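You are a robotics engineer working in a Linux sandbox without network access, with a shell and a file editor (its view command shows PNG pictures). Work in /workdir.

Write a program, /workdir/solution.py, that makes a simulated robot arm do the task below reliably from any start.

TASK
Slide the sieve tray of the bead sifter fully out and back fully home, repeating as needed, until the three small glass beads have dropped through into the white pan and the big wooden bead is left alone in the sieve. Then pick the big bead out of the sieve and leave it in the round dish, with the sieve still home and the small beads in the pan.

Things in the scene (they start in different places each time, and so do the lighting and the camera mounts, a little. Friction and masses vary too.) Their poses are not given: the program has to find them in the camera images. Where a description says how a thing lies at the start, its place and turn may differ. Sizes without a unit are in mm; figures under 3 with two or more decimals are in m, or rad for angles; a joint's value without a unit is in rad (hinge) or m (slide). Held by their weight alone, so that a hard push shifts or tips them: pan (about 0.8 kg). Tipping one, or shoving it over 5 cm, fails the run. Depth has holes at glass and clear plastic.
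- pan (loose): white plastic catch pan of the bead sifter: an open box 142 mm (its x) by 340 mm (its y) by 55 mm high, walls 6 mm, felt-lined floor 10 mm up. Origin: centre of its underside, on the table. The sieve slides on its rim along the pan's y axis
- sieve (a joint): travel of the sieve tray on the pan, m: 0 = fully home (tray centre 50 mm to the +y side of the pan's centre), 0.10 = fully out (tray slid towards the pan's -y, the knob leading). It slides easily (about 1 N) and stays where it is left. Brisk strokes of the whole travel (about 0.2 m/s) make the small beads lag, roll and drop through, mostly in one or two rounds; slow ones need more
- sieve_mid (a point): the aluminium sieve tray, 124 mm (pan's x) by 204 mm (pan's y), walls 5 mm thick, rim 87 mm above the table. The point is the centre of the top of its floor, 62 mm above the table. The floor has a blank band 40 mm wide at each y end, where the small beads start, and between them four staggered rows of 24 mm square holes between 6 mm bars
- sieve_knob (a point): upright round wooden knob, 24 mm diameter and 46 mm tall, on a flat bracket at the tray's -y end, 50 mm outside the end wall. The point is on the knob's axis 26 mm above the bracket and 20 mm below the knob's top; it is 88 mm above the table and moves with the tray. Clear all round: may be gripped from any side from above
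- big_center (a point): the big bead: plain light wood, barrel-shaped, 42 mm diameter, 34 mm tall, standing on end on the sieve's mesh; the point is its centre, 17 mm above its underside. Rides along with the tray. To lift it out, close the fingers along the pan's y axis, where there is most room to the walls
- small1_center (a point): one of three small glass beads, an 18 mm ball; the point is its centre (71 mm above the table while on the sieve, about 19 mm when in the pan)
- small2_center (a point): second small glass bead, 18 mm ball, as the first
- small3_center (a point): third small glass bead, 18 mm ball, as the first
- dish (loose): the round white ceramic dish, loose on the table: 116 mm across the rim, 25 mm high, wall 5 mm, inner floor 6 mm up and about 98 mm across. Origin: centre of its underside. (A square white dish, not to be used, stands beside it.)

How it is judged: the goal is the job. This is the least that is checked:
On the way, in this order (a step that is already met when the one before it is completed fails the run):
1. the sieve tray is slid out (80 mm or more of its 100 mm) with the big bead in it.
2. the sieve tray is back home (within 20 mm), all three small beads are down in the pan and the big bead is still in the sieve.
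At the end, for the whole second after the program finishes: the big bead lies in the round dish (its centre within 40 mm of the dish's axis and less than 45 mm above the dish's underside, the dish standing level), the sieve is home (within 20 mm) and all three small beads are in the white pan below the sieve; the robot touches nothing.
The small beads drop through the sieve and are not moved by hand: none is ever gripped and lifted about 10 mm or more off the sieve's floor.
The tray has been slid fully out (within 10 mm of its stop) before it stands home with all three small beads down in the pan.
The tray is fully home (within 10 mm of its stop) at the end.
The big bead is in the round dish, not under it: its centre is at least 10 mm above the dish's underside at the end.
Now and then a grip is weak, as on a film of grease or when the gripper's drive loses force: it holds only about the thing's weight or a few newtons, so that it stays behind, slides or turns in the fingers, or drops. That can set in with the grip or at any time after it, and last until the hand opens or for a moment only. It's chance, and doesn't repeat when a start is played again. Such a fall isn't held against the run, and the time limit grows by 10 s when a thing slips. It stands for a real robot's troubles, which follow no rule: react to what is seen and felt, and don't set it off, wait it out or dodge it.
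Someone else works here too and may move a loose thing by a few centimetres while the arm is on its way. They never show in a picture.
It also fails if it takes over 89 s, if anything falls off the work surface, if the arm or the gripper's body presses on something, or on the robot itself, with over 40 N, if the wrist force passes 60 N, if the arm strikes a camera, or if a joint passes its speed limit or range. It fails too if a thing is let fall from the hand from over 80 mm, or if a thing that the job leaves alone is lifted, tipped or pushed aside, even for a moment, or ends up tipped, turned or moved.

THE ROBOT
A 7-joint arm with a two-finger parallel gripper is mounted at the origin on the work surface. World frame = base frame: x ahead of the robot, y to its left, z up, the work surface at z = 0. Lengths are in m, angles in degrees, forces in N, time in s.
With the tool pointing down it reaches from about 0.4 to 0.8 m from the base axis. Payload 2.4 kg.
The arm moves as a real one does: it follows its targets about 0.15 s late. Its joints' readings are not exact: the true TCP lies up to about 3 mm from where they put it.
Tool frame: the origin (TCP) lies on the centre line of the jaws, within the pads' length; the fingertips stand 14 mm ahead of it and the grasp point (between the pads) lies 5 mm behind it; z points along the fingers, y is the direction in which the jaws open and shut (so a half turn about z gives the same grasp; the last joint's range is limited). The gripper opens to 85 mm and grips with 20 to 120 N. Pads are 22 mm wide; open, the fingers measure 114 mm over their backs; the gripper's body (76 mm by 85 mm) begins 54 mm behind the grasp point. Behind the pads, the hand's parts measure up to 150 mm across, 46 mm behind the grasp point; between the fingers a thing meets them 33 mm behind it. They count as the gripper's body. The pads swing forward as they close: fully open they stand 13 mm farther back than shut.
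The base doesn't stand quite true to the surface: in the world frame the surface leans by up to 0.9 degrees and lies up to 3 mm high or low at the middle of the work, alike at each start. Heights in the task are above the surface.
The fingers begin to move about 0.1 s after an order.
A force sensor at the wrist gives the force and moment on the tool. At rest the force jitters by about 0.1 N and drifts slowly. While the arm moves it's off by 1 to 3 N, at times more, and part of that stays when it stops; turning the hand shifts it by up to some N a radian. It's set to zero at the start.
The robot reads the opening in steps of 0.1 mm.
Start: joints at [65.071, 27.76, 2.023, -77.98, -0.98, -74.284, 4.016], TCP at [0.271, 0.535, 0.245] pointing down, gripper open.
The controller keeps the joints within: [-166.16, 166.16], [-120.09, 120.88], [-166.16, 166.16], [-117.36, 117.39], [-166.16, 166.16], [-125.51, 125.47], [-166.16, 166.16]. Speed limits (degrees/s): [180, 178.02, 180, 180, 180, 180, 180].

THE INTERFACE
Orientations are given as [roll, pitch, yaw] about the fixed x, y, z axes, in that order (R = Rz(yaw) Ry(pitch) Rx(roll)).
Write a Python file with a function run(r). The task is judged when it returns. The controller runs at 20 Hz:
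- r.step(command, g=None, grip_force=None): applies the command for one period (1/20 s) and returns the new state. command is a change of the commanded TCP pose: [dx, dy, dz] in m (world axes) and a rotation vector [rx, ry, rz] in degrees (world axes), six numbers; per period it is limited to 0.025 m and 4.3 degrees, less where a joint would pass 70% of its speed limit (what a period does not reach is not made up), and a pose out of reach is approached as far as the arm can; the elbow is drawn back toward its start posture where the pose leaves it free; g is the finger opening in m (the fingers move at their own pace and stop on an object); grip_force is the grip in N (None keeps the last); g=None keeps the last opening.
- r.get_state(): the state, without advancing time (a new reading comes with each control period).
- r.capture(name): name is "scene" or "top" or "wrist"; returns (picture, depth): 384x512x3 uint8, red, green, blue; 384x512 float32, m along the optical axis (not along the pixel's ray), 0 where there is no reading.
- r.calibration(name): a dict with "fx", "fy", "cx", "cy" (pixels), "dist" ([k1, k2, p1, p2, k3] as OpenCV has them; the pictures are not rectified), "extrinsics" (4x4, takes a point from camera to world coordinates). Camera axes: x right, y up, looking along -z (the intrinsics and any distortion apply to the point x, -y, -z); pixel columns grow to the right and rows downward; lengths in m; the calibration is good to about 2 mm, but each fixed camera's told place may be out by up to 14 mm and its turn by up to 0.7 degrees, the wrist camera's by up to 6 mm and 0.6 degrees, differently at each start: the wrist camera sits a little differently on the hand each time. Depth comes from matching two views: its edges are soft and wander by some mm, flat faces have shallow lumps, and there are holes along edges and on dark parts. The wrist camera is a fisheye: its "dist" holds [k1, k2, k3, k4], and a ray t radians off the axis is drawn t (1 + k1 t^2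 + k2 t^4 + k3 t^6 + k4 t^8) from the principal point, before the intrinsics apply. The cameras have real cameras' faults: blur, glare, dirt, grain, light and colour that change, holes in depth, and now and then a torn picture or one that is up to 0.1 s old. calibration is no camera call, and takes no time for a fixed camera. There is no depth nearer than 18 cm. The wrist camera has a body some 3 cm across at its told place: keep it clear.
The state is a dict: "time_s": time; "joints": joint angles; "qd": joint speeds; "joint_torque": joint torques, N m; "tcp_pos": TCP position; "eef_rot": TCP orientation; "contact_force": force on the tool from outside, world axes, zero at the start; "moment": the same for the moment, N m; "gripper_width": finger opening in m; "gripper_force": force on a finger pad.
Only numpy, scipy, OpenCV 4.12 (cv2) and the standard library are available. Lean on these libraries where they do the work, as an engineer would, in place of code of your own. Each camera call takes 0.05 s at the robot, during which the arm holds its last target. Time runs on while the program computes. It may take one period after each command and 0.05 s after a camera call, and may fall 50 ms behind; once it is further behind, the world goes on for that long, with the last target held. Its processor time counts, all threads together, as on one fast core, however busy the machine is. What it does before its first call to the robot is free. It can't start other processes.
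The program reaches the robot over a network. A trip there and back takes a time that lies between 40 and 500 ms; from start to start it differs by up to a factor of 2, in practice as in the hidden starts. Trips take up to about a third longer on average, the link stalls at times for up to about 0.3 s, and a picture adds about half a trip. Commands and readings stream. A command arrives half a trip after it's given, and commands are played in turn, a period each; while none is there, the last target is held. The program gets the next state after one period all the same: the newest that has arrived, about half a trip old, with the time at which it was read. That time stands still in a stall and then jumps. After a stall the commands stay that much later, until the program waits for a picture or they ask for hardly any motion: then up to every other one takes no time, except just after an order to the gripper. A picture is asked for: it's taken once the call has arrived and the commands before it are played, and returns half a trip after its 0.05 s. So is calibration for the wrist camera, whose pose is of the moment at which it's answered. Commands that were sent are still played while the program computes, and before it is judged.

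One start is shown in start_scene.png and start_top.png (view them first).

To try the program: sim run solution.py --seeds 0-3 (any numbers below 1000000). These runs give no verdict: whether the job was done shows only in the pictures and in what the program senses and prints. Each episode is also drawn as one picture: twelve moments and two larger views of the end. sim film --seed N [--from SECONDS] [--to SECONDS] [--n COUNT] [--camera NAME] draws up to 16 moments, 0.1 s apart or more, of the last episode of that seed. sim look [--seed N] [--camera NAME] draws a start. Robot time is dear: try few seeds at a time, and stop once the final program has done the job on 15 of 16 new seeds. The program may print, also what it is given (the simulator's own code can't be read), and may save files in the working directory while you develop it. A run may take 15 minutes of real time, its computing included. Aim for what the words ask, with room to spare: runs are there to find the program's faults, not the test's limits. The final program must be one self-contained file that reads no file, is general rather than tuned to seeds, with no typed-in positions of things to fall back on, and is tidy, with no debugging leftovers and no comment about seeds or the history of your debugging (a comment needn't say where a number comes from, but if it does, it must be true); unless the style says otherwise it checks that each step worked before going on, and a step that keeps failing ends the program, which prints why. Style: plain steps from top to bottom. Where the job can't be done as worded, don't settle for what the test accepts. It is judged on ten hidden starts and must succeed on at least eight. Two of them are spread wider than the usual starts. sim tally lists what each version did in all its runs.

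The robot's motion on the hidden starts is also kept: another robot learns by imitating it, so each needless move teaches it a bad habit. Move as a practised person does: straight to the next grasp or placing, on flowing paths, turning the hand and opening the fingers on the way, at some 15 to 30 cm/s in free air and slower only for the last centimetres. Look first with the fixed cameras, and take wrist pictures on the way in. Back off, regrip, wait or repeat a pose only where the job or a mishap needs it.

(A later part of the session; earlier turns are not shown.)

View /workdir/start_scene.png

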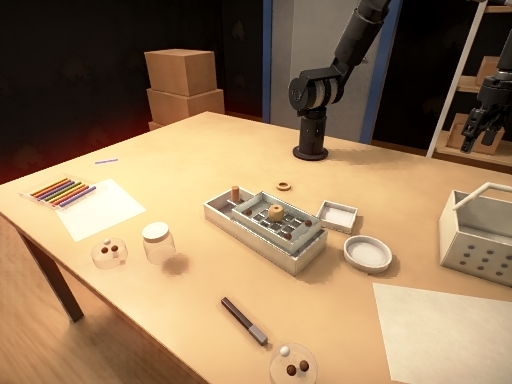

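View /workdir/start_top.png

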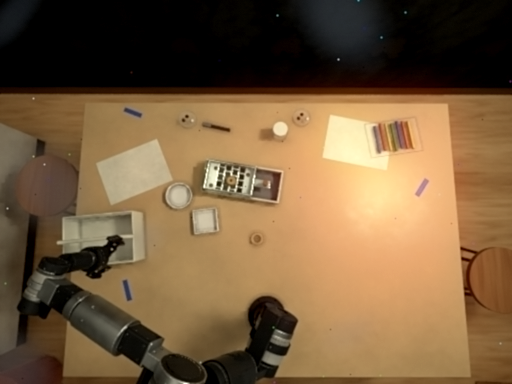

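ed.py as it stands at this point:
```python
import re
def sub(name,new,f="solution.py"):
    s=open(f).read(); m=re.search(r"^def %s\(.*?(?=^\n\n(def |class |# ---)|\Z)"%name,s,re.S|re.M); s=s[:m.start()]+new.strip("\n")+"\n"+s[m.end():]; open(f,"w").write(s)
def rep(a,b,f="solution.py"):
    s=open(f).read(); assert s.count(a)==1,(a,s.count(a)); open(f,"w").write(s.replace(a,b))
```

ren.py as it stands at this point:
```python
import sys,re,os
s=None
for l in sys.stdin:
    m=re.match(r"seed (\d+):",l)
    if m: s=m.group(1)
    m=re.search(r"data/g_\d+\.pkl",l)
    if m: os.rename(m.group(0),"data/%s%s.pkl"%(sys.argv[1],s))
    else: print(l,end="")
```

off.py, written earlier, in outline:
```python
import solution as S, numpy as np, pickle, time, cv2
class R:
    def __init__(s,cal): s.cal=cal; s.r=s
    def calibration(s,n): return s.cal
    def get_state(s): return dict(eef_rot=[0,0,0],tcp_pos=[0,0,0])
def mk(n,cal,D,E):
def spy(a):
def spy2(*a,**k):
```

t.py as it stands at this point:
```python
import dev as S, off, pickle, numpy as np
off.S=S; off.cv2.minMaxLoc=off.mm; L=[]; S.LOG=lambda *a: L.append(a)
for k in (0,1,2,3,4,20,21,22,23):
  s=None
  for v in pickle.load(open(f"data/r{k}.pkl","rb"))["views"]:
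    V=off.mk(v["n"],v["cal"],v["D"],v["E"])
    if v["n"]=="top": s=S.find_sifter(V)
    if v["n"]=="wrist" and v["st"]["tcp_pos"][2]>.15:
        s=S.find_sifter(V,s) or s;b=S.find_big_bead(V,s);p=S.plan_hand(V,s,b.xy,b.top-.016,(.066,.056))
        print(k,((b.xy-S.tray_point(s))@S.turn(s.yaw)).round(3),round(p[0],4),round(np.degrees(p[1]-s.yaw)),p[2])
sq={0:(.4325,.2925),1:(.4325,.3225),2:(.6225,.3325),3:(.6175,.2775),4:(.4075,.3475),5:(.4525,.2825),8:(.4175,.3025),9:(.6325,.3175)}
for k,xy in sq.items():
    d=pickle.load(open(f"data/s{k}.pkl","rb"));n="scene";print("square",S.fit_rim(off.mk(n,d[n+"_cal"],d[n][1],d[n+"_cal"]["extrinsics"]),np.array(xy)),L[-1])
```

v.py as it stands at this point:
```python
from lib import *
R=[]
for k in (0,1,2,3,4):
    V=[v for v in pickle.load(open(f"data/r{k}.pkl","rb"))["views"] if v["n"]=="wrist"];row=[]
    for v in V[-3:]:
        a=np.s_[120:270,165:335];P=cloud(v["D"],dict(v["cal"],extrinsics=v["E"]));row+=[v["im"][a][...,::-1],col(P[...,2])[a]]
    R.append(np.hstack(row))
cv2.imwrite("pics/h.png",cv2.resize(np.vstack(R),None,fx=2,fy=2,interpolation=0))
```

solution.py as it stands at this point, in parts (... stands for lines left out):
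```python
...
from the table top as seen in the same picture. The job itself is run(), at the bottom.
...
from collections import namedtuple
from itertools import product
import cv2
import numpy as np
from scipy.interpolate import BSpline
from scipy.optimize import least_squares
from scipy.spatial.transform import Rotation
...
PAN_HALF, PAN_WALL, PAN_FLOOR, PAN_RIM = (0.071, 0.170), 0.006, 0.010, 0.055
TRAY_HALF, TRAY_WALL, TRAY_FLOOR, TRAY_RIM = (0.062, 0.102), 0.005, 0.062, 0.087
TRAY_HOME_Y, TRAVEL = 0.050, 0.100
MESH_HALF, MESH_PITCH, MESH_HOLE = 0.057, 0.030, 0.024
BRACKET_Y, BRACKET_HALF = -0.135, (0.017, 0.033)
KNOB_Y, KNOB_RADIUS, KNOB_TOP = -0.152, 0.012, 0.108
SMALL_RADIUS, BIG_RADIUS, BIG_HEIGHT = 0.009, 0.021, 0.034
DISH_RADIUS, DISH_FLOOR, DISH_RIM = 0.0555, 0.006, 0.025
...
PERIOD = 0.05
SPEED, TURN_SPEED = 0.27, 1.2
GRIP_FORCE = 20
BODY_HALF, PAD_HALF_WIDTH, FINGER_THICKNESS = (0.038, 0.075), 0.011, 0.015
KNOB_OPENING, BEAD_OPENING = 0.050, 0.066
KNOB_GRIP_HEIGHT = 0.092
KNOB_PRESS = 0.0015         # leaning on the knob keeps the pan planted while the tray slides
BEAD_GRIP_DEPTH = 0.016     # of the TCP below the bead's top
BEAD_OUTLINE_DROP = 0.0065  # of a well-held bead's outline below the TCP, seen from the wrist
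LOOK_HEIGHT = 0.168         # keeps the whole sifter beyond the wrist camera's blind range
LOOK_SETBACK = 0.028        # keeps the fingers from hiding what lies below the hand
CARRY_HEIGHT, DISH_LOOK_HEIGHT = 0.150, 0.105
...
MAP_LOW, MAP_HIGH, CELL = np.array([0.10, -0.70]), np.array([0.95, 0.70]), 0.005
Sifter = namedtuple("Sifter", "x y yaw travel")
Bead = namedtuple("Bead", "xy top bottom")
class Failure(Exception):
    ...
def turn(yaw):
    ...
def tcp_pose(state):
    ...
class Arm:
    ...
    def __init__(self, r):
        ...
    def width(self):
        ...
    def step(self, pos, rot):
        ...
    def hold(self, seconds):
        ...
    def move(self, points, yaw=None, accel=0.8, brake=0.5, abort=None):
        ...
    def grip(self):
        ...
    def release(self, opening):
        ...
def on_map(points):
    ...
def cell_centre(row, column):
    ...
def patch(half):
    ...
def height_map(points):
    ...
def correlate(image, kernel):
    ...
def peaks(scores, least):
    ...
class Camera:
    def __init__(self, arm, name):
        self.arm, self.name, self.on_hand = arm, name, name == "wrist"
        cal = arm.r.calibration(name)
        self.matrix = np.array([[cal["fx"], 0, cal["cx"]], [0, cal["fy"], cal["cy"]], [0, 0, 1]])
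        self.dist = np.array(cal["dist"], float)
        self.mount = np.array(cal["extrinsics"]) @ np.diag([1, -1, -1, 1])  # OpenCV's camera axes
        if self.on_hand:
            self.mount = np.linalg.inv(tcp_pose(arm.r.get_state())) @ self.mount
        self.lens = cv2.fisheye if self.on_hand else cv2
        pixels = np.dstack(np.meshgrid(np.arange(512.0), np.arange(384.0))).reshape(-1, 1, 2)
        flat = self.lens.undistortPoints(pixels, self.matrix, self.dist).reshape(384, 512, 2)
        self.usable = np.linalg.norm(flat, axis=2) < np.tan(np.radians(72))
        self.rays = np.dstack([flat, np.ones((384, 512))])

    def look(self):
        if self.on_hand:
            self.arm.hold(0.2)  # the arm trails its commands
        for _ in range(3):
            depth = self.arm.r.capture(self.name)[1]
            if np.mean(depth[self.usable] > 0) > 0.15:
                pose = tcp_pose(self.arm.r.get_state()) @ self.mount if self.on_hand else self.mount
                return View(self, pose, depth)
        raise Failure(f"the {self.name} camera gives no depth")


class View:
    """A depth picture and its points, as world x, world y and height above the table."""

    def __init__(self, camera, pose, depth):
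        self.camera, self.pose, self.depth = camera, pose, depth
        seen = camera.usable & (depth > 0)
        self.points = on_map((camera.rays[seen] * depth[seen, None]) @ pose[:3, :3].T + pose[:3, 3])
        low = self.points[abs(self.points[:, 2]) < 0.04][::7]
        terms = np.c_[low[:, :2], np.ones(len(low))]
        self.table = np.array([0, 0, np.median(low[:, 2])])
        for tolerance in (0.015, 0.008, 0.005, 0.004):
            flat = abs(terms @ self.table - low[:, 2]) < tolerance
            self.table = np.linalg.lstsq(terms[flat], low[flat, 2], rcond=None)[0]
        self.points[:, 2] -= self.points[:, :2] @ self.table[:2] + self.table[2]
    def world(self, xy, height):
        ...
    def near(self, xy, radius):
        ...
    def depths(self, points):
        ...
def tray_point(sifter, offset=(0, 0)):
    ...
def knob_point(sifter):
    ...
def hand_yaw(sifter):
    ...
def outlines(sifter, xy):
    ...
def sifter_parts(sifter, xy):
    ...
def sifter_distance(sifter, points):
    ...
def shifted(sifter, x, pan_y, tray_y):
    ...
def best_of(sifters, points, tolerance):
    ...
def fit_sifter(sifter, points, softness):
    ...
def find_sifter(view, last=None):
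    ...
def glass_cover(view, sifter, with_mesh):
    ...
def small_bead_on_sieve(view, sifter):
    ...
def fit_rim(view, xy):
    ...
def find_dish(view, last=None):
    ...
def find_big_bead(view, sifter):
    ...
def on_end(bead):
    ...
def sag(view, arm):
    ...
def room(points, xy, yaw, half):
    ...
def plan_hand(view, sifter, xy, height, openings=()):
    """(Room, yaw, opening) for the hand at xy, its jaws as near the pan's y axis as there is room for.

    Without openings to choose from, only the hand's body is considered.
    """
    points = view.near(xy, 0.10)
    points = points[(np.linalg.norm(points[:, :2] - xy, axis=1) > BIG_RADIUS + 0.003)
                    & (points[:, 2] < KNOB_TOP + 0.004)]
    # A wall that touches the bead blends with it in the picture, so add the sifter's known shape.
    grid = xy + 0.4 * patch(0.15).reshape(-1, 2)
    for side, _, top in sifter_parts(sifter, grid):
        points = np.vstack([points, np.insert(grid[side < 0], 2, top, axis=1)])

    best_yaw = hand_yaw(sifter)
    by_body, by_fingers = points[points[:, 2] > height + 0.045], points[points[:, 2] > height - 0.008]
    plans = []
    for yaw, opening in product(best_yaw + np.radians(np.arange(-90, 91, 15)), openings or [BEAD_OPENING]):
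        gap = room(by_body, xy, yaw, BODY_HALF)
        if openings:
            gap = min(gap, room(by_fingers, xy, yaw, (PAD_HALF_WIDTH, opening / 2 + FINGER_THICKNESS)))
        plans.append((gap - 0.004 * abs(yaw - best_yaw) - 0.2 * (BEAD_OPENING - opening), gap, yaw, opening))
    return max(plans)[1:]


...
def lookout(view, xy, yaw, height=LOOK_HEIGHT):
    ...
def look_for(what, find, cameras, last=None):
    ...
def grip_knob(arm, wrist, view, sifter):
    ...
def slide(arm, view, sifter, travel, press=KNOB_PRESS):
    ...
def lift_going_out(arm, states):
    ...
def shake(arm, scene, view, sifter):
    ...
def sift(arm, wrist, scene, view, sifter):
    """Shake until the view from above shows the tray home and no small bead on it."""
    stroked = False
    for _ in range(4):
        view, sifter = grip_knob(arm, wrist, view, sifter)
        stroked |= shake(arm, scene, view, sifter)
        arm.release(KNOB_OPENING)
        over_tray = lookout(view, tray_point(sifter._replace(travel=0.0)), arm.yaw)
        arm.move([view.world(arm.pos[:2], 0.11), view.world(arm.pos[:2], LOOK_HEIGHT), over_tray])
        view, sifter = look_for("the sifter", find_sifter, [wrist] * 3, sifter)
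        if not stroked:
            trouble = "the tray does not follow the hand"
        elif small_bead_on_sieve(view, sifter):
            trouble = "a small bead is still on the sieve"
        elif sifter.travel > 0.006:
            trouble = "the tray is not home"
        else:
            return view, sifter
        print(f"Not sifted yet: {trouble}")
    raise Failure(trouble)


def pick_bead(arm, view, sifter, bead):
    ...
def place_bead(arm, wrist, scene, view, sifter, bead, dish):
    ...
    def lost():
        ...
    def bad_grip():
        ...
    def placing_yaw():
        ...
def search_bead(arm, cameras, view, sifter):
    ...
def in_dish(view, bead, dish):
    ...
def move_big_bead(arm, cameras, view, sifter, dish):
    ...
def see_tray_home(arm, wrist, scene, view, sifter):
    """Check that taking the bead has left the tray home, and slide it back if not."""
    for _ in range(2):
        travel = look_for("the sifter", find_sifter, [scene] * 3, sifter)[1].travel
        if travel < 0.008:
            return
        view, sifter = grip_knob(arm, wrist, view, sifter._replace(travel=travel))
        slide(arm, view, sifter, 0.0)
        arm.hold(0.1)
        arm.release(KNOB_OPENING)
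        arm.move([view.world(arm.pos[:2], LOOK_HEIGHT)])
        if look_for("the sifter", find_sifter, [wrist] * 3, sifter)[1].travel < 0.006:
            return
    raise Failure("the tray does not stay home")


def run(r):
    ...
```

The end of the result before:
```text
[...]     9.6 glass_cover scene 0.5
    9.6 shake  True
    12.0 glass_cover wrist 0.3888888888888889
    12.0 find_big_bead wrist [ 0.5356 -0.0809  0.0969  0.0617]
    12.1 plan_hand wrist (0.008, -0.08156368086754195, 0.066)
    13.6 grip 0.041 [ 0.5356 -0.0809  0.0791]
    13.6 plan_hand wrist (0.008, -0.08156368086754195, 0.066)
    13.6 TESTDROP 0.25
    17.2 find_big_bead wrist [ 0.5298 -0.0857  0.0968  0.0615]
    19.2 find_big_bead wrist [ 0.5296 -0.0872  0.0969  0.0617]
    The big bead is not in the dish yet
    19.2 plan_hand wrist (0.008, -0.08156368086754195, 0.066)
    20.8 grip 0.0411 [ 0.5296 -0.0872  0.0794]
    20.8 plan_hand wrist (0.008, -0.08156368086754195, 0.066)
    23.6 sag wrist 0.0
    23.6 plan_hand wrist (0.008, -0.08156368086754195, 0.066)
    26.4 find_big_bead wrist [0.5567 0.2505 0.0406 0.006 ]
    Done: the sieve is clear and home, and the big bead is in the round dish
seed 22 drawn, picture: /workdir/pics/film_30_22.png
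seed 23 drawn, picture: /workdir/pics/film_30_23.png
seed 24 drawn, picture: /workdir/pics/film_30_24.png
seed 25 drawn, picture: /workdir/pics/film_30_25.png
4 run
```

```bash
cd /workdir; cat > e7.py <<'E'
from ed import *
rep('''    for yaw, opening in product(best_yaw + np.radians(np.arange(-90, 91, 15)), openings or [BEAD_OPENING]):
''','''    for yaw, opening in product(yaws, openings or [BEAD_OPENING]):
''')
rep('''    best_yaw = hand_yaw(sifter)
''','''    best_yaw = hand_yaw(sifter)
    yaws = best_yaw + np.radians(np.arange(-90, 91, 15))
    yaws = yaws[abs(yaws - np.arctan2(xy[1], xy[0])) < np.radians(150)]  # the last joint's range
''')
E
python3 e7.py
cat > p_x.py <<'E'
_sl=slide;CAM={}
_ci=Camera.__init__
def ci(c,a,n): _ci(c,a,n);CAM[n]=c
Camera.__init__=ci
def slide(arm,view,sifter,travel,press=KNOB_PRESS):
    _sl(arm,view,sifter,travel,press)
    if travel==TRAVEL: arm.hold(.2);LOG("OUT");find_sifter(CAM["scene"].look(),sifter)
_pk=pick_bead
def pick_bead(arm,view,sifter,b): return _pk(arm,view,sifter,Bead(b.xy,b.top+.007,b.bottom+.007))
_h=see_tray_home
def see_tray_home(arm,wrist,scene,view,sifter):
    v,s=grip_knob(arm,wrist,view,sifter);slide(arm,v,s,.03);arm.hold(.2);arm.release(.05);arm.move([arm.pos+[0,0,.09]]);LOG("DISPLACED")
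    _h(arm,wrist,scene,view,sifter)
E
python3 mkdev.py p_x.py; sim run dev.py --seeds 26-28 | python3 ren.py d | grep -vE " rim |plan_hand|find_dish|glass"
cat > t.py <<'E'
from off import *
rng=np.random.default_rng(0);out=[]
for k in (1,2,3,4,20,21):
  v=[v for v in pickle.load(open(f"data/r{k}.pkl","rb"))["views"] if v["n"]=="wrist"][1];V=mk("wrist",v["cal"],v["D"],v["E"]);s=S.find_sifter(V);b=S.find_big_bead(V,s);D=V.depth.copy()
  for p in [(.048,.088),(-.048,-.088),(-.048,.045),(.048,.045),(.015,.045),(0,-.045),(-.03,.03),(.04,0),(-.045,-.015),(-.04,0)]:
    xy=S.tray_point(s,p)
    if np.linalg.norm(xy-b.xy)<.029: continue
    c=(V.world(xy,.071)-V.pose[:3,3])@V.pose[:3,:3];u=V.camera.rays/np.linalg.norm(V.camera.rays,axis=2,keepdims=True)
    V.depth=np.where((np.linalg.norm(np.cross(u,c),axis=2)<.0085)&(D>c[2]-.009),0,D);out.append(round(S.glass_cover(V,s,True),2))
print("synthetic beads on bars/corners",len(out),sorted(map(float,out))[:8])
E
python3 t.py
```

View /workdir/pics/film_30_24.png

```text
seed 26: ran (30.16 s, 0.77 s of it while the program computed)
  peaks (forces smoothed over 0.04 s; joint_speed as a share of its limit): {'wrist_N': 16.08, 'joint_speed': 0.21}
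  printed:
    0.7 find_sifter top [ 0.4871 -0.1331  0.1143  0.0101]
    5.3 find_sifter wrist [ 0.5007 -0.1366  0.1156  0.0091]
    6.6 grip 0.0232 [ 0.5135 -0.2469  0.096 ]
    7.4 OUT
    7.8 find_sifter scene [ 0.5095 -0.1301  0.13    0.096 ]
    9.1    lift -12.2 [-1. -3. -3.  7.  4.  4.  3.  4. 12. 12. 12.  7.  8.  9.  7.  7.  7.]
    9.1 find_sifter scene [ 0.5052 -0.1306  0.1317  0.0008]
    9.1 shake  True
    11.3 find_sifter wrist [ 0.4978 -0.1356  0.1148  0.0008]
    11.3 find_big_bead wrist [ 0.4782 -0.0893  0.0962  0.061 ]
    12.6 grip 0.0407 [ 0.4782 -0.0893  0.0899]
    15.3 sag wrist 0.006220797720797721
    17.9 find_big_bead wrist [0.4666 0.2834 0.0402 0.0058]
    21.1 find_sifter wrist [ 0.4991 -0.1361  0.1169  0.0012]
    22.3 grip 0.0232 [ 0.5112 -0.2386  0.0954]
    23.8 DISPLACED
    24.3 find_sifter scene [ 0.5054 -0.129   0.1342  0.0293]
    25.3 find_sifter wrist [ 0.4994 -0.1356  0.1146  0.0294]
    26.7 grip 0.0232 [ 0.5144 -0.2662  0.0955]
    28.7 find_sifter wrist [ 0.4988 -0.1344  0.1156  0.0016]
    Done: the sieve is clear and home, and the big bead is in the round dish
seed 27: ran (29.87 s, 0.8 s of it while the program computed)
  peaks (forces smoothed over 0.04 s; joint_speed as a share of its limit): {'wrist_N': 22.94, 'joint_speed': 0.19}; upsets: ['dish was moved 32 mm at 10.9 s']
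  printed:
    0.7 find_sifter top [ 0.5476 -0.0459 -0.0935  0.008 ]
    5.2 find_sifter wrist [ 0.5399 -0.045  -0.1082  0.0088]
    6.5 grip 0.0232 [ 0.5279 -0.1551  0.0906]
    7.3 OUT
    7.7 find_sifter scene [ 0.5458 -0.035  -0.1052  0.0988]
    9.0    lift -13.3 [ 2.  1.  1. 12. 19.  9.  7.  4. 13. 13. 13. 13.  7.  9. 10. 10. 12.]
    9.1 find_sifter scene [ 0.5458 -0.035  -0.1062  0.0023]
    9.1 shake  True
    11.3 find_sifter wrist [ 0.5389 -0.047  -0.1069  0.0015]
    11.3 find_big_bead wrist [0.5354 0.0047 0.0964 0.0611]
    12.6 grip 0.0408 [0.5354 0.0047 0.0846]
    14.8 sag wrist 0.006274928774928774
    17.4 find_big_bead wrist [0.5844 0.2415 0.0403 0.0058]
    20.2 find_sifter wrist [ 0.5387 -0.0474 -0.1059  0.0007]
    21.6 grip 0.0232 [ 0.5279 -0.1495  0.0901]
    23.1 DISPLACED
    23.6 find_sifter scene [ 0.5457 -0.0347 -0.1086  0.034 ]
    24.6 find_sifter wrist [ 0.5386 -0.0479 -0.1067  0.0333]
    25.9 grip 0.0232 [ 0.5242 -0.1825  0.0902]
    28.0 find_sifter wrist [ 0.5384 -0.0479 -0.1075  0.006 ]
    28.5 find_sifter scene [ 0.546  -0.0346 -0.1052  0.0077]
    Done: the sieve is clear and home, and the big bead is in the round dish
seed 28: ran (29.78 s, 0.82 s of it while the program computed)
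  peaks (forces smoothed over 0.04 s; joint_speed as a share of its limit): {'wrist_N': 28.88, 'joint_speed': 0.18}
  printed:
    0.7 find_sifter top [ 0.4918  0.0887 -0.2622 -0.0008]
    4.6 find_sifter wrist [ 0.5025  0.0755 -0.2817  0.    ]
    5.9 grip 0.0232 [ 0.4741 -0.0225  0.0898]
    6.8 OUT
    7.3 find_sifter scene [ 0.4961  0.0922 -0.2767  0.0984]
    8.6    lift -24.2 [ 7.  7.  7. 18. 26. 26. 27. 24. 17. 17. 17. 17. 16. 19. 14. 16. 21.]
    8.7 find_sifter scene [ 0.5011  0.0903 -0.278  -0.0015]
    8.7 shake  True
    10.9 find_sifter wrist [ 0.5026  0.0787 -0.2802 -0.0002]
    10.9 find_big_bead wrist [0.5384 0.1146 0.0964 0.0612]
    12.4 grip 0.0408 [0.5384 0.1146 0.0838]
    14.9 sag wrist 0.007844729344729344
    17.5 find_big_bead wrist [0.5122 0.4223 0.0401 0.0057]
    20.4 find_sifter wrist [ 0.5024  0.0768 -0.2829 -0.0004]
    21.8 grip 0.0234 [ 0.474  -0.0207  0.089 ]
    23.3 DISPLACED
    23.8 find_sifter scene [ 0.5015  0.0928 -0.281   0.0288]
    24.9 find_sifter wrist [ 0.5035  0.08   -0.2816  0.0284]
    26.2 grip 0.0232 [ 0.4673 -0.0452  0.0891]
    28.4 find_sifter wrist [ 0.5031  0.0793 -0.2813 -0.0008]
    Done: the sieve is clear and home, and the big bead is in the round dish
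seed 26 drawn, picture: /workdir/pics/film_33_26.png
seed 27 drawn, picture: /workdir/pics/film_33_27.png
seed 28 drawn, picture: /workdir/pics/film_33_28.png
3 run
synthetic beads on bars/corners 55 [0.89, 0.94, 0.94, 1.0, 1.0, 1.0, 1.0, 1.0]
```

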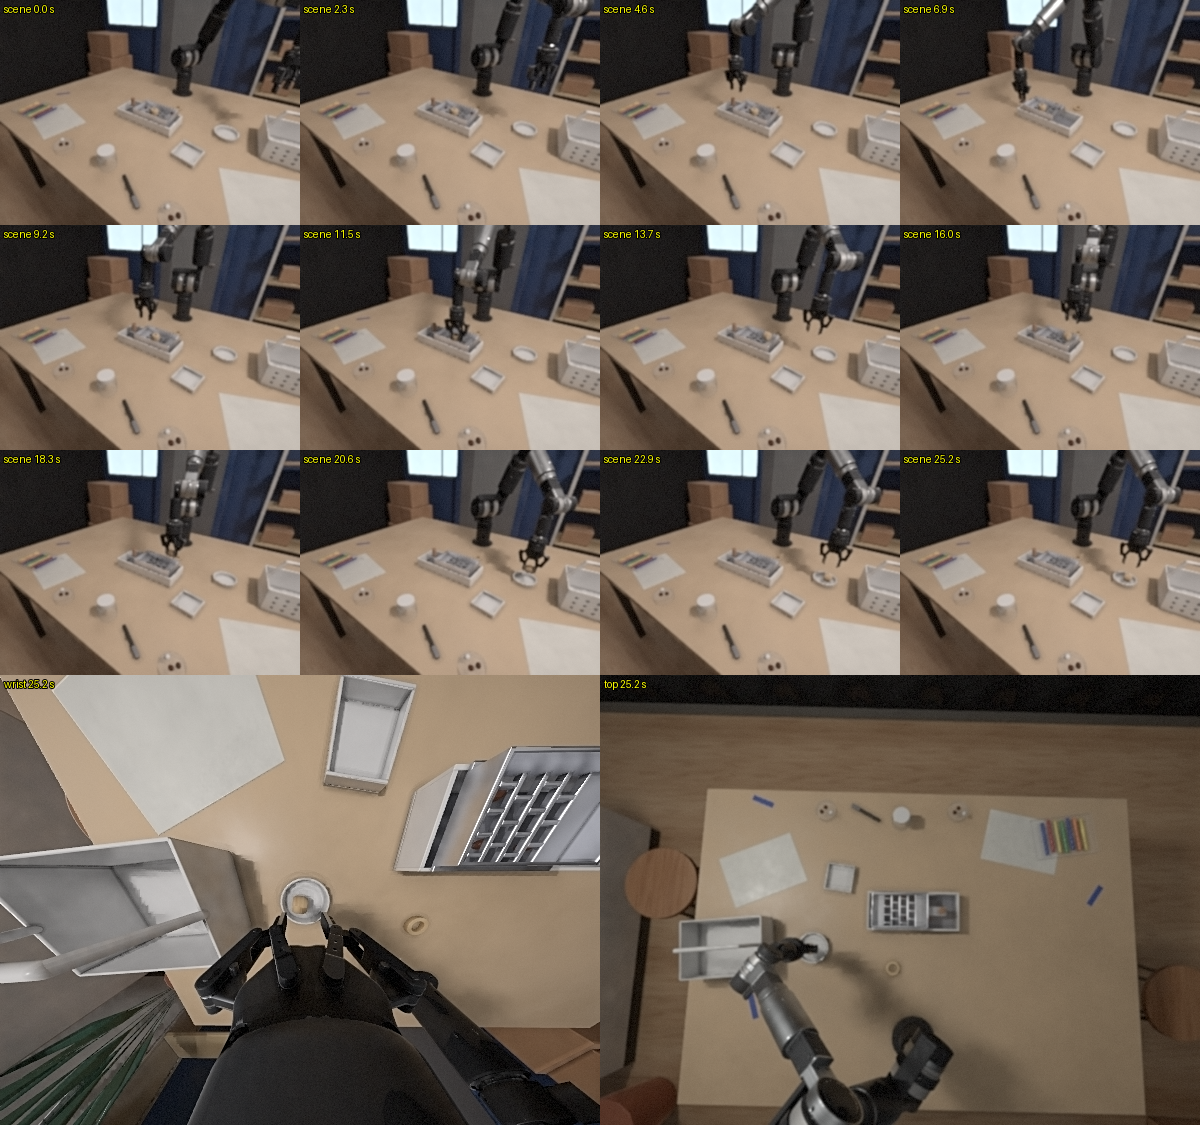

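```bash
cd /workdir; cat > t.py <<'E'
from off import *
for k in "r0 r1 r2 r3 r4 r20 r23 d23 d25 d26 d27 d28".split():
  W=[v for v in pickle.load(open(f"data/{k}.pkl","rb"))["views"] if v["n"]=="wrist"];o=[]
  for v in W:
    V=mk("wrist",v["cal"],v["D"],v["E"]);T=S.tcp_pose(v["st"]);w=v["st"]["gripper_width"]
    if w<.048: continue
    y,z=np.meshgrid(np.linspace(-1,1,141)*(w/2+.008),np.linspace(-.015,-.003,7))
    ok=V.depths(np.dstack([0*y,y,z])@T[:3,:3].T+T[:3,3])[1]>0;o.append(y[ok].mean()*1e3)
    if v["st"]["tcp_pos"][2]<.13: b=S.find_big_bead(V,S.Sifter(5,5,0,0));e=(b.xy-T[:2,3])@T[:2,:2]*1e3
  print(k,"placed bead in tool xy",e.round(1),"gap centre",np.round(o,1))
E
python3 t.py
```

```text
r0 placed bead in tool xy [0.6 0.4] gap centre [-0.7 -0.2 -0.8 -0.5 -0.6]
r1 placed bead in tool xy [ 0.2 -5. ] gap centre [-6.5 -5.9 -5.9]
r2 placed bead in tool xy [ 1. -0.] gap centre [-1.4 -1.7 -1.4]
r3 placed bead in tool xy [ 0.8 -1.5] gap centre [-2.  -2.2 -1.8]
r4 placed bead in tool xy [ 2.6 -1.2] gap centre [-1.5 -1.4 -1.6]
r20 placed bead in tool xy [ 1.1 -1.9] gap centre [-1.4 -1.5 -2.2 -1.8 -1.7]
r23 placed bead in tool xy [-0.3 -0.8] gap centre [-1.6 -1.7 -1.3 -1.8]
d23 placed bead in tool xy [ 1.6 -0.1] gap centre [-1.6 -1.9 -1.5 -1.6 -1.4]
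d25 placed bead in tool xy [-0.1 -5.1] gap centre [-5.8 -5.3 -5.5 -5.3 -5. ]
d26 placed bead in tool xy [ 0.5 -2.5] gap centre [-3.9 -3.9 -3.  -3.8 -3.  -3.5]
d27 placed bead in tool xy [1.  1.9] gap centre [1.  1.2 1.1 1.  1.2 1.3]
d28 placed bead in tool xy [ 0.7 -3.4] gap centre [-3.6 -4.3 -4.2 -3.9 -4.5 -4.3]
```

```bash
cd /workdir; cat > e8.py <<'E'
from ed import *
rep('''        self.rays = np.dstack([flat, np.ones((384, 512))])
''','''        self.rays = np.dstack([flat, np.ones((384, 512))])
        self.centred = False
''')
rep('''            if np.mean(depth[self.usable] > 0) > 0.15:
                pose = tcp_pose(self.arm.r.get_state()) @ self.mount if self.on_hand else self.mount
                return View(self, pose, depth)
        raise Failure(f"the {self.name} camera gives no depth")
''','''            if np.mean(depth[self.usable] > 0) > 0.15:
                break
        else:
            raise Failure(f"the {self.name} camera gives no depth")
        if not self.on_hand:
            return View(self, self.mount, depth)
        hand = tcp_pose(self.arm.r.get_state())
        if not self.centred:
            self.centre_on_fingers(hand, View(self, hand @ self.mount, depth))
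        return View(self, hand @ self.mount, depth)

    def centre_on_fingers(self, hand, view):
        """Correct the mount along the jaws: the gap between the open fingers is centred on the TCP."""
        span = self.arm.width + 0.016
        y, z = np.meshgrid(np.linspace(-span / 2, span / 2, 141), np.linspace(-0.015, -0.003, 7))
        gap = view.depths(np.dstack([0 * y, y, z]) @ hand[:3, :3].T + hand[:3, 3])[1] > 0
        if abs(span * gap.mean() - self.arm.width) < 0.008:
            self.mount[1, 3] -= y[gap].mean()
            self.centred = True
''')
rep('''    """Shake until the view''','''    """Shake until the view''')
rep("        if travel < 0.008:","        if travel < 0.007:")
E
python3 e8.py; python3 mkdev.py; sim run dev.py --seeds 25-26 | python3 ren.py d | grep -vE " rim |plan_hand"; awk 'length>120' solution.py; sed -n '/^# -* the steps/,$p' solution.py
```

```text
seed 25: ran (21.42 s, 0.49 s of it while the program computed)
  peaks (forces smoothed over 0.04 s; joint_speed as a share of its limit): {'wrist_N': 15.9, 'joint_speed': 0.19}
  printed:
    0.9 find_sifter top [ 0.5419 -0.1414 -0.074  -0.0016]
    1.6 find_dish scene [0.5518 0.2408]
    6.1 find_sifter wrist [ 0.5481 -0.1338 -0.0808 -0.0015]
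    7.5 grip 0.0232 [ 0.54   -0.234   0.0918]
    9.6    lift -9.9 [ 2.  1.  1.  1.  7. 18. 10. 10.  9. 10. 10. 12. 12. 11.  9.]
    9.6 find_sifter scene [ 0.5452 -0.133  -0.0881  0.0014]
    9.6 glass_cover scene 0.6
    9.6 shake  True
    12.0 find_sifter wrist [ 0.548  -0.1333 -0.0805  0.0004]
    12.0 glass_cover wrist 0.3888888888888889
    12.0 find_big_bead wrist [ 0.5349 -0.0859  0.097   0.0618]
    12.0 find_dish wrist [0.5554 0.2421]
    13.6 grip 0.041 [ 0.5349 -0.0859  0.0792]
    16.4 find_dish wrist [0.556  0.2404]
    16.4 sag wrist 0.0
    19.2 find_big_bead wrist [0.5562 0.2407 0.0408 0.006 ]
    19.9 find_sifter scene [ 0.5452 -0.1333 -0.0893  0.0008]
    Done: the sieve is clear and home, and the big bead is in the round dish
seed 26: ran (19.54 s, 0.52 s of it while the program computed)
  peaks (forces smoothed over 0.04 s; joint_speed as a share of its limit): {'wrist_N': 9.83, 'joint_speed': 0.21}
  printed:
    0.7 find_sifter top [ 0.4876 -0.1355  0.1095  0.0071]
    1.1 find_dish scene [0.4707 0.289 ]
    5.3 find_sifter wrist [ 0.5012 -0.1403  0.1149  0.0092]
    6.6 grip 0.0232 [ 0.5139 -0.2507  0.096 ]
    8.4    lift -5.8 [-1. -3. -3.  7.  4.  4.  4.  6.  6.  7.  9.  9.  9.  5.  9.]
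    8.5 find_sifter scene [ 0.509  -0.1269  0.1286  0.008 ]
    8.8 glass_cover scene 0.6111111111111112
    8.8 shake  True
    10.8 find_sifter wrist [ 0.4981 -0.1371  0.113   0.0007]
    10.8 glass_cover wrist 0.3888888888888889
    10.8 find_big_bead wrist [ 0.4786 -0.0896  0.0961  0.061 ]
    10.9 find_dish wrist [0.4701 0.2748]
    12.3 grip 0.0408 [ 0.4786 -0.0896  0.0828]
    14.9 find_dish wrist [0.4671 0.2769]
    14.9 sag wrist 0.0
    17.6 find_big_bead wrist [0.467  0.2757 0.0402 0.0059]
    18.1 find_sifter scene [ 0.5047 -0.1257  0.1289  0.0018]
    Done: the sieve is clear and home, and the big bead is in the round dish
seed 25 drawn, picture: /workdir/pics/film_35_25.png
seed 26 drawn, picture: /workdir/pics/film_35_26.png
2 run
# ---------------------------------------------------------------- the steps

def lookout(view, xy, yaw, height=LOOK_HEIGHT):
    """Where the TCP goes for the wrist camera to see xy clear of the fingers."""
    return view.world(xy - turn(yaw) @ [LOOK_SETBACK, 0], height)


def look_for(what, find, cameras, last=None):
    """Try the cameras in turn; returns the first view that shows the thing, and the thing."""
    for camera in cameras:
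        view = camera.look()
        found = find(view, last)
        if found is not None:
            return view, found
    raise Failure(f"can't find {what}")


def grip_knob(arm, wrist, view, sifter):
    """Come in above the knob, place it with the wrist camera and grip it along the slide."""
    for _ in range(4):
        above = view.world(knob_point(sifter), LOOK_HEIGHT)
        if arm.pos[2] > above[2]:
            corner = np.r_[0.3 * arm.pos[:2] + 0.7 * above[:2], arm.pos[2]]
        else:
            corner = np.r_[arm.pos[:2], above[2] + 0.01]
        arm.opening = KNOB_OPENING
        arm.move([corner, above], hand_yaw(sifter))
        view, sifter = look_for("the sifter", find_sifter, [wrist] * 3, sifter)
        knob = knob_point(sifter)
        if np.linalg.norm(knob - above[:2]) > 0.08:
            continue
        arm.move([view.world(knob, 0.155), view.world(knob, 0.115), view.world(knob, KNOB_GRIP_HEIGHT)],
                 hand_yaw(sifter))
        if abs(arm.grip() - 2 * KNOB_RADIUS) < 0.005:
            return view, sifter
        arm.release(KNOB_OPENING)
    raise Failure("can't grip the knob")


def slide(arm, view, sifter, travel, press=KNOB_PRESS):
    target = view.world(knob_point(sifter._replace(travel=travel)), KNOB_GRIP_HEIGHT - press)
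    arm.move([target], accel=1.5, brake=1.5)


def lift_going_out(arm, states):
    """How hard the hand pulled the knob upward during the outward stroke, in N."""
    gone = np.array([np.linalg.norm(state["tcp_pos"] - states[0]["tcp_pos"]) for state in states])
    outward = states[np.argmax(gone >= 0.2 * gone.max()):np.argmax(gone) + 1]
    return arm.free_force[2] - np.median([state["contact_force"][2] for state in outward])


def shake(arm, scene, view, sifter):
    """Stroke out and home until the sieve looks clear. True if a stroke took the tray all the way."""
    full_stroke, press = False, KNOB_PRESS
    arm.step(arm.pos - [0, 0, press + 0.0005], arm.rot)  # the closing fingers draw the knob up a little
    for _ in range(4):
        begin = len(arm.felt)
        slide(arm, view, sifter, TRAVEL, press)
        slide(arm, view, sifter, 0.0, press)
        arm.hold(0.2)  # the beads roll on for a moment
        glance = scene.look()

        # The tray has followed the hand if the knob stayed gripped and the pan stayed planted.
        widths = np.array([state["gripper_width"] for state in arm.felt[begin:]] + [arm.width])
        if np.max(abs(widths - 2 * KNOB_RADIUS)) > 0.006:
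            break
        lift = lift_going_out(arm, arm.felt[begin:])
        if lift < 2.5:
            full_stroke = True
        else:
            press += 0.001

        seen = find_sifter(glance, sifter)
        if seen is not None and 0.005 < seen.travel < 0.03:  # the pan has crept along
            sifter = shifted(sifter, 0, seen.travel, seen.travel)
            slide(arm, view, sifter, 0.0, press)
            arm.hold(0.1)
        if full_stroke and (seen is None or not small_bead_on_sieve(glance, seen)):
            break
    return full_stroke


def sift(arm, wrist, scene, view, sifter):
    """Shake until the view from above shows the tray home and no small bead on it."""
    stroked = False
    for _ in range(4):
        view, sifter = grip_knob(arm, wrist, view, sifter)
        stroked |= shake(arm, scene, view, sifter)
        arm.release(KNOB_OPENING)
        over_tray = lookout(view, tray_point(sifter._replace(travel=0.0)), arm.yaw)
        arm.move([view.world(arm.pos[:2], 0.11), view.world(arm.pos[:2], LOOK_HEIGHT), over_tray])
        view, sifter = look_for("the sifter", find_sifter, [wrist] * 3, sifter)
        if not stroked:
            trouble = "the tray does not follow the hand"
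        elif small_bead_on_sieve(view, sifter):
            trouble = "a small bead is still on the sieve"
        elif sifter.travel > 0.006:
            trouble = "the tray is not home"
        else:
            return view, sifter
        print(f"Not sifted yet: {trouble}")
    raise Failure(trouble)


def pick_bead(arm, view, sifter, bead):
    """Grip the bead. False if the fingers hold nothing, or more than the bead."""
    height = bead.top - BEAD_GRIP_DEPTH
    gap, yaw, opening = plan_hand(view, sifter, bead.xy, height, (BEAD_OPENING, BEAD_OPENING - 0.01))
    if gap < 0:
        raise Failure("the big bead lies where the fingers have no room")
    arm.opening = opening
    arm.move([np.r_[bead.xy, arm.pos[2] - 0.015], view.world(bead.xy, bead.top + 0.01),
              view.world(bead.xy, height)], yaw)
    widest = 2 * BIG_RADIUS + (0.001 if on_end(bead) else 0.0035)
    return BIG_HEIGHT - 0.005 < arm.grip() < widest


def place_bead(arm, wrist, scene, view, sifter, bead, dish):
    """Carry the bead over and set it down. Returns whether it was held all the way, and the dish's place."""
    held_at = bead.top - bead.bottom - BEAD_GRIP_DEPTH
    height = DISH_FLOOR + held_at + 0.0015
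    pick_z = arm.pos[2]

    def lost():
        return arm.width < BIG_HEIGHT - 0.008

    def bad_grip():
        return lost() or (arm.state["gripper_force"] < GRIP_FORCE / 4 and arm.pos[2] < pick_z + 0.01)

    def placing_yaw():
        return plan_hand(view, sifter, dish, height)[1]

    arc = [view.world(bead.xy, 0.10), view.world(bead.xy, CARRY_HEIGHT), view.world(dish, CARRY_HEIGHT),
           view.world(dish, DISH_LOOK_HEIGHT)]
    if not arm.move(arc, placing_yaw(), abort=bad_grip):
        return False, dish
    for _ in range(3):
        close_view, dish = look_for("the round dish", find_dish, [wrist, scene] * 2, dish)
        if lost():
            return False, dish
        if close_view.camera.on_hand:
            height += sag(close_view, arm)
            descent = [close_view.world(dish, h) for h in (DISH_LOOK_HEIGHT - 0.015, height + 0.02, height)]
            held = arm.move(descent, placing_yaw(), brake=0.25, abort=lost)
            arm.hold(0.1)
            return held, dish
        arm.move([view.world(dish, DISH_LOOK_HEIGHT)])
    raise Failure("can't see the round dish from above")


def search_bead(arm, cameras, view, sifter):
    """Find the bead, starting with this wrist view; go above it if need be, and see that it is not rolling."""
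    wrist, last = cameras[0], None
    for _ in range(6):
        for camera in cameras:
            seen = view if camera is wrist else camera.look()
            bead = find_big_bead(seen, sifter if camera is wrist else find_sifter(seen, sifter) or sifter)
            if bead is not None:
                break
        if bead is None:
            arm.move([lookout(view, arm.pos[:2], arm.yaw, LOOK_HEIGHT + 0.06)])
        elif not 0.33 < np.linalg.norm(bead.xy) < 0.83:
            raise Failure("the big bead has rolled out of reach")
        elif camera is not wrist or np.linalg.norm(bead.xy - arm.pos[:2]) > 0.07:
            arm.move([lookout(view, bead.xy, hand_yaw(sifter))], hand_yaw(sifter))
        elif on_end(bead) or (last is not None and np.linalg.norm(bead.xy - last.xy) < 0.004):
            return view, bead
        view, last = wrist.look(), bead
    raise Failure("can't find the big bead at rest")


def in_dish(view, bead, dish):
    centre = fit_rim(view, dish)
    if centre is None:
        centre = find_dish(view, dish)
    return centre is not None and np.linalg.norm(bead.xy - centre) < 0.036 and bead.top < 0.056


def move_big_bead(arm, cameras, view, sifter, dish):
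    """Pick the bead from wherever it lies until it is seen in the dish."""
    wrist, scene, _ = cameras
    view, bead = search_bead(arm, cameras, view, sifter)
    for _ in range(5):
        seen = find_dish(view, dish)
        dish = dish if seen is None else seen
        held = pick_bead(arm, view, sifter, bead)
        if held:
            held, dish = place_bead(arm, wrist, scene, view, sifter, bead, dish)
        last_felt_at = arm.state["tcp_pos"][:2]
        arm.release(max(arm.width, 2 * BIG_RADIUS) + 0.011)
        if held:
            arm.move([view.world(arm.pos[:2], DISH_LOOK_HEIGHT + 0.01)])
        else:
            arm.move([view.world(arm.pos[:2], LOOK_HEIGHT), lookout(view, last_felt_at, arm.yaw)])
        view, bead = search_bead(arm, cameras, wrist.look(), sifter)
        if in_dish(view, bead, dish):
            return view
        print("The big bead is not in the dish yet")
    raise Failure("the big bead keeps slipping away")


def see_tray_home(arm, wrist, scene, view, sifter):
    """Check that taking the bead has left the tray home, and slide it back if not."""
    for _ in range(2):
        travel = look_for("the sifter", find_sifter, [scene] * 3, sifter)[1].travel
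        if travel < 0.007:
            return
        view, sifter = grip_knob(arm, wrist, view, sifter._replace(travel=travel))
        slide(arm, view, sifter, 0.0)
        arm.hold(0.1)
        arm.release(KNOB_OPENING)
        arm.move([view.world(arm.pos[:2], LOOK_HEIGHT)])
        if look_for("the sifter", find_sifter, [wrist] * 3, sifter)[1].travel < 0.006:
            return
    raise Failure("the tray does not stay home")


def run(r):
    arm = Arm(r)
    cameras = wrist, scene, top = [Camera(arm, name) for name in ("wrist", "scene", "top")]
    try:
        # 1. Find the sifter and the round dish with the fixed cameras.
        view, sifter = look_for("the sifter", find_sifter, [top, scene] * 2)
        dish = look_for("the round dish", find_dish, [scene, scene, top, top])[1]

        # 2. Slide the tray out and home until the small beads are through.
        view, sifter = sift(arm, wrist, scene, view, sifter)

        # 3. Take the big bead to the round dish.
        view = move_big_bead(arm, cameras, view, sifter, dish)

        # 4. See that the tray is still home.
        see_tray_home(arm, wrist, scene, view, sifter)
        print("Done: the sieve is clear and home, and the big bead is in the round dish")
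    except Failure as why:
        print(f"Stopped: {why}")
```

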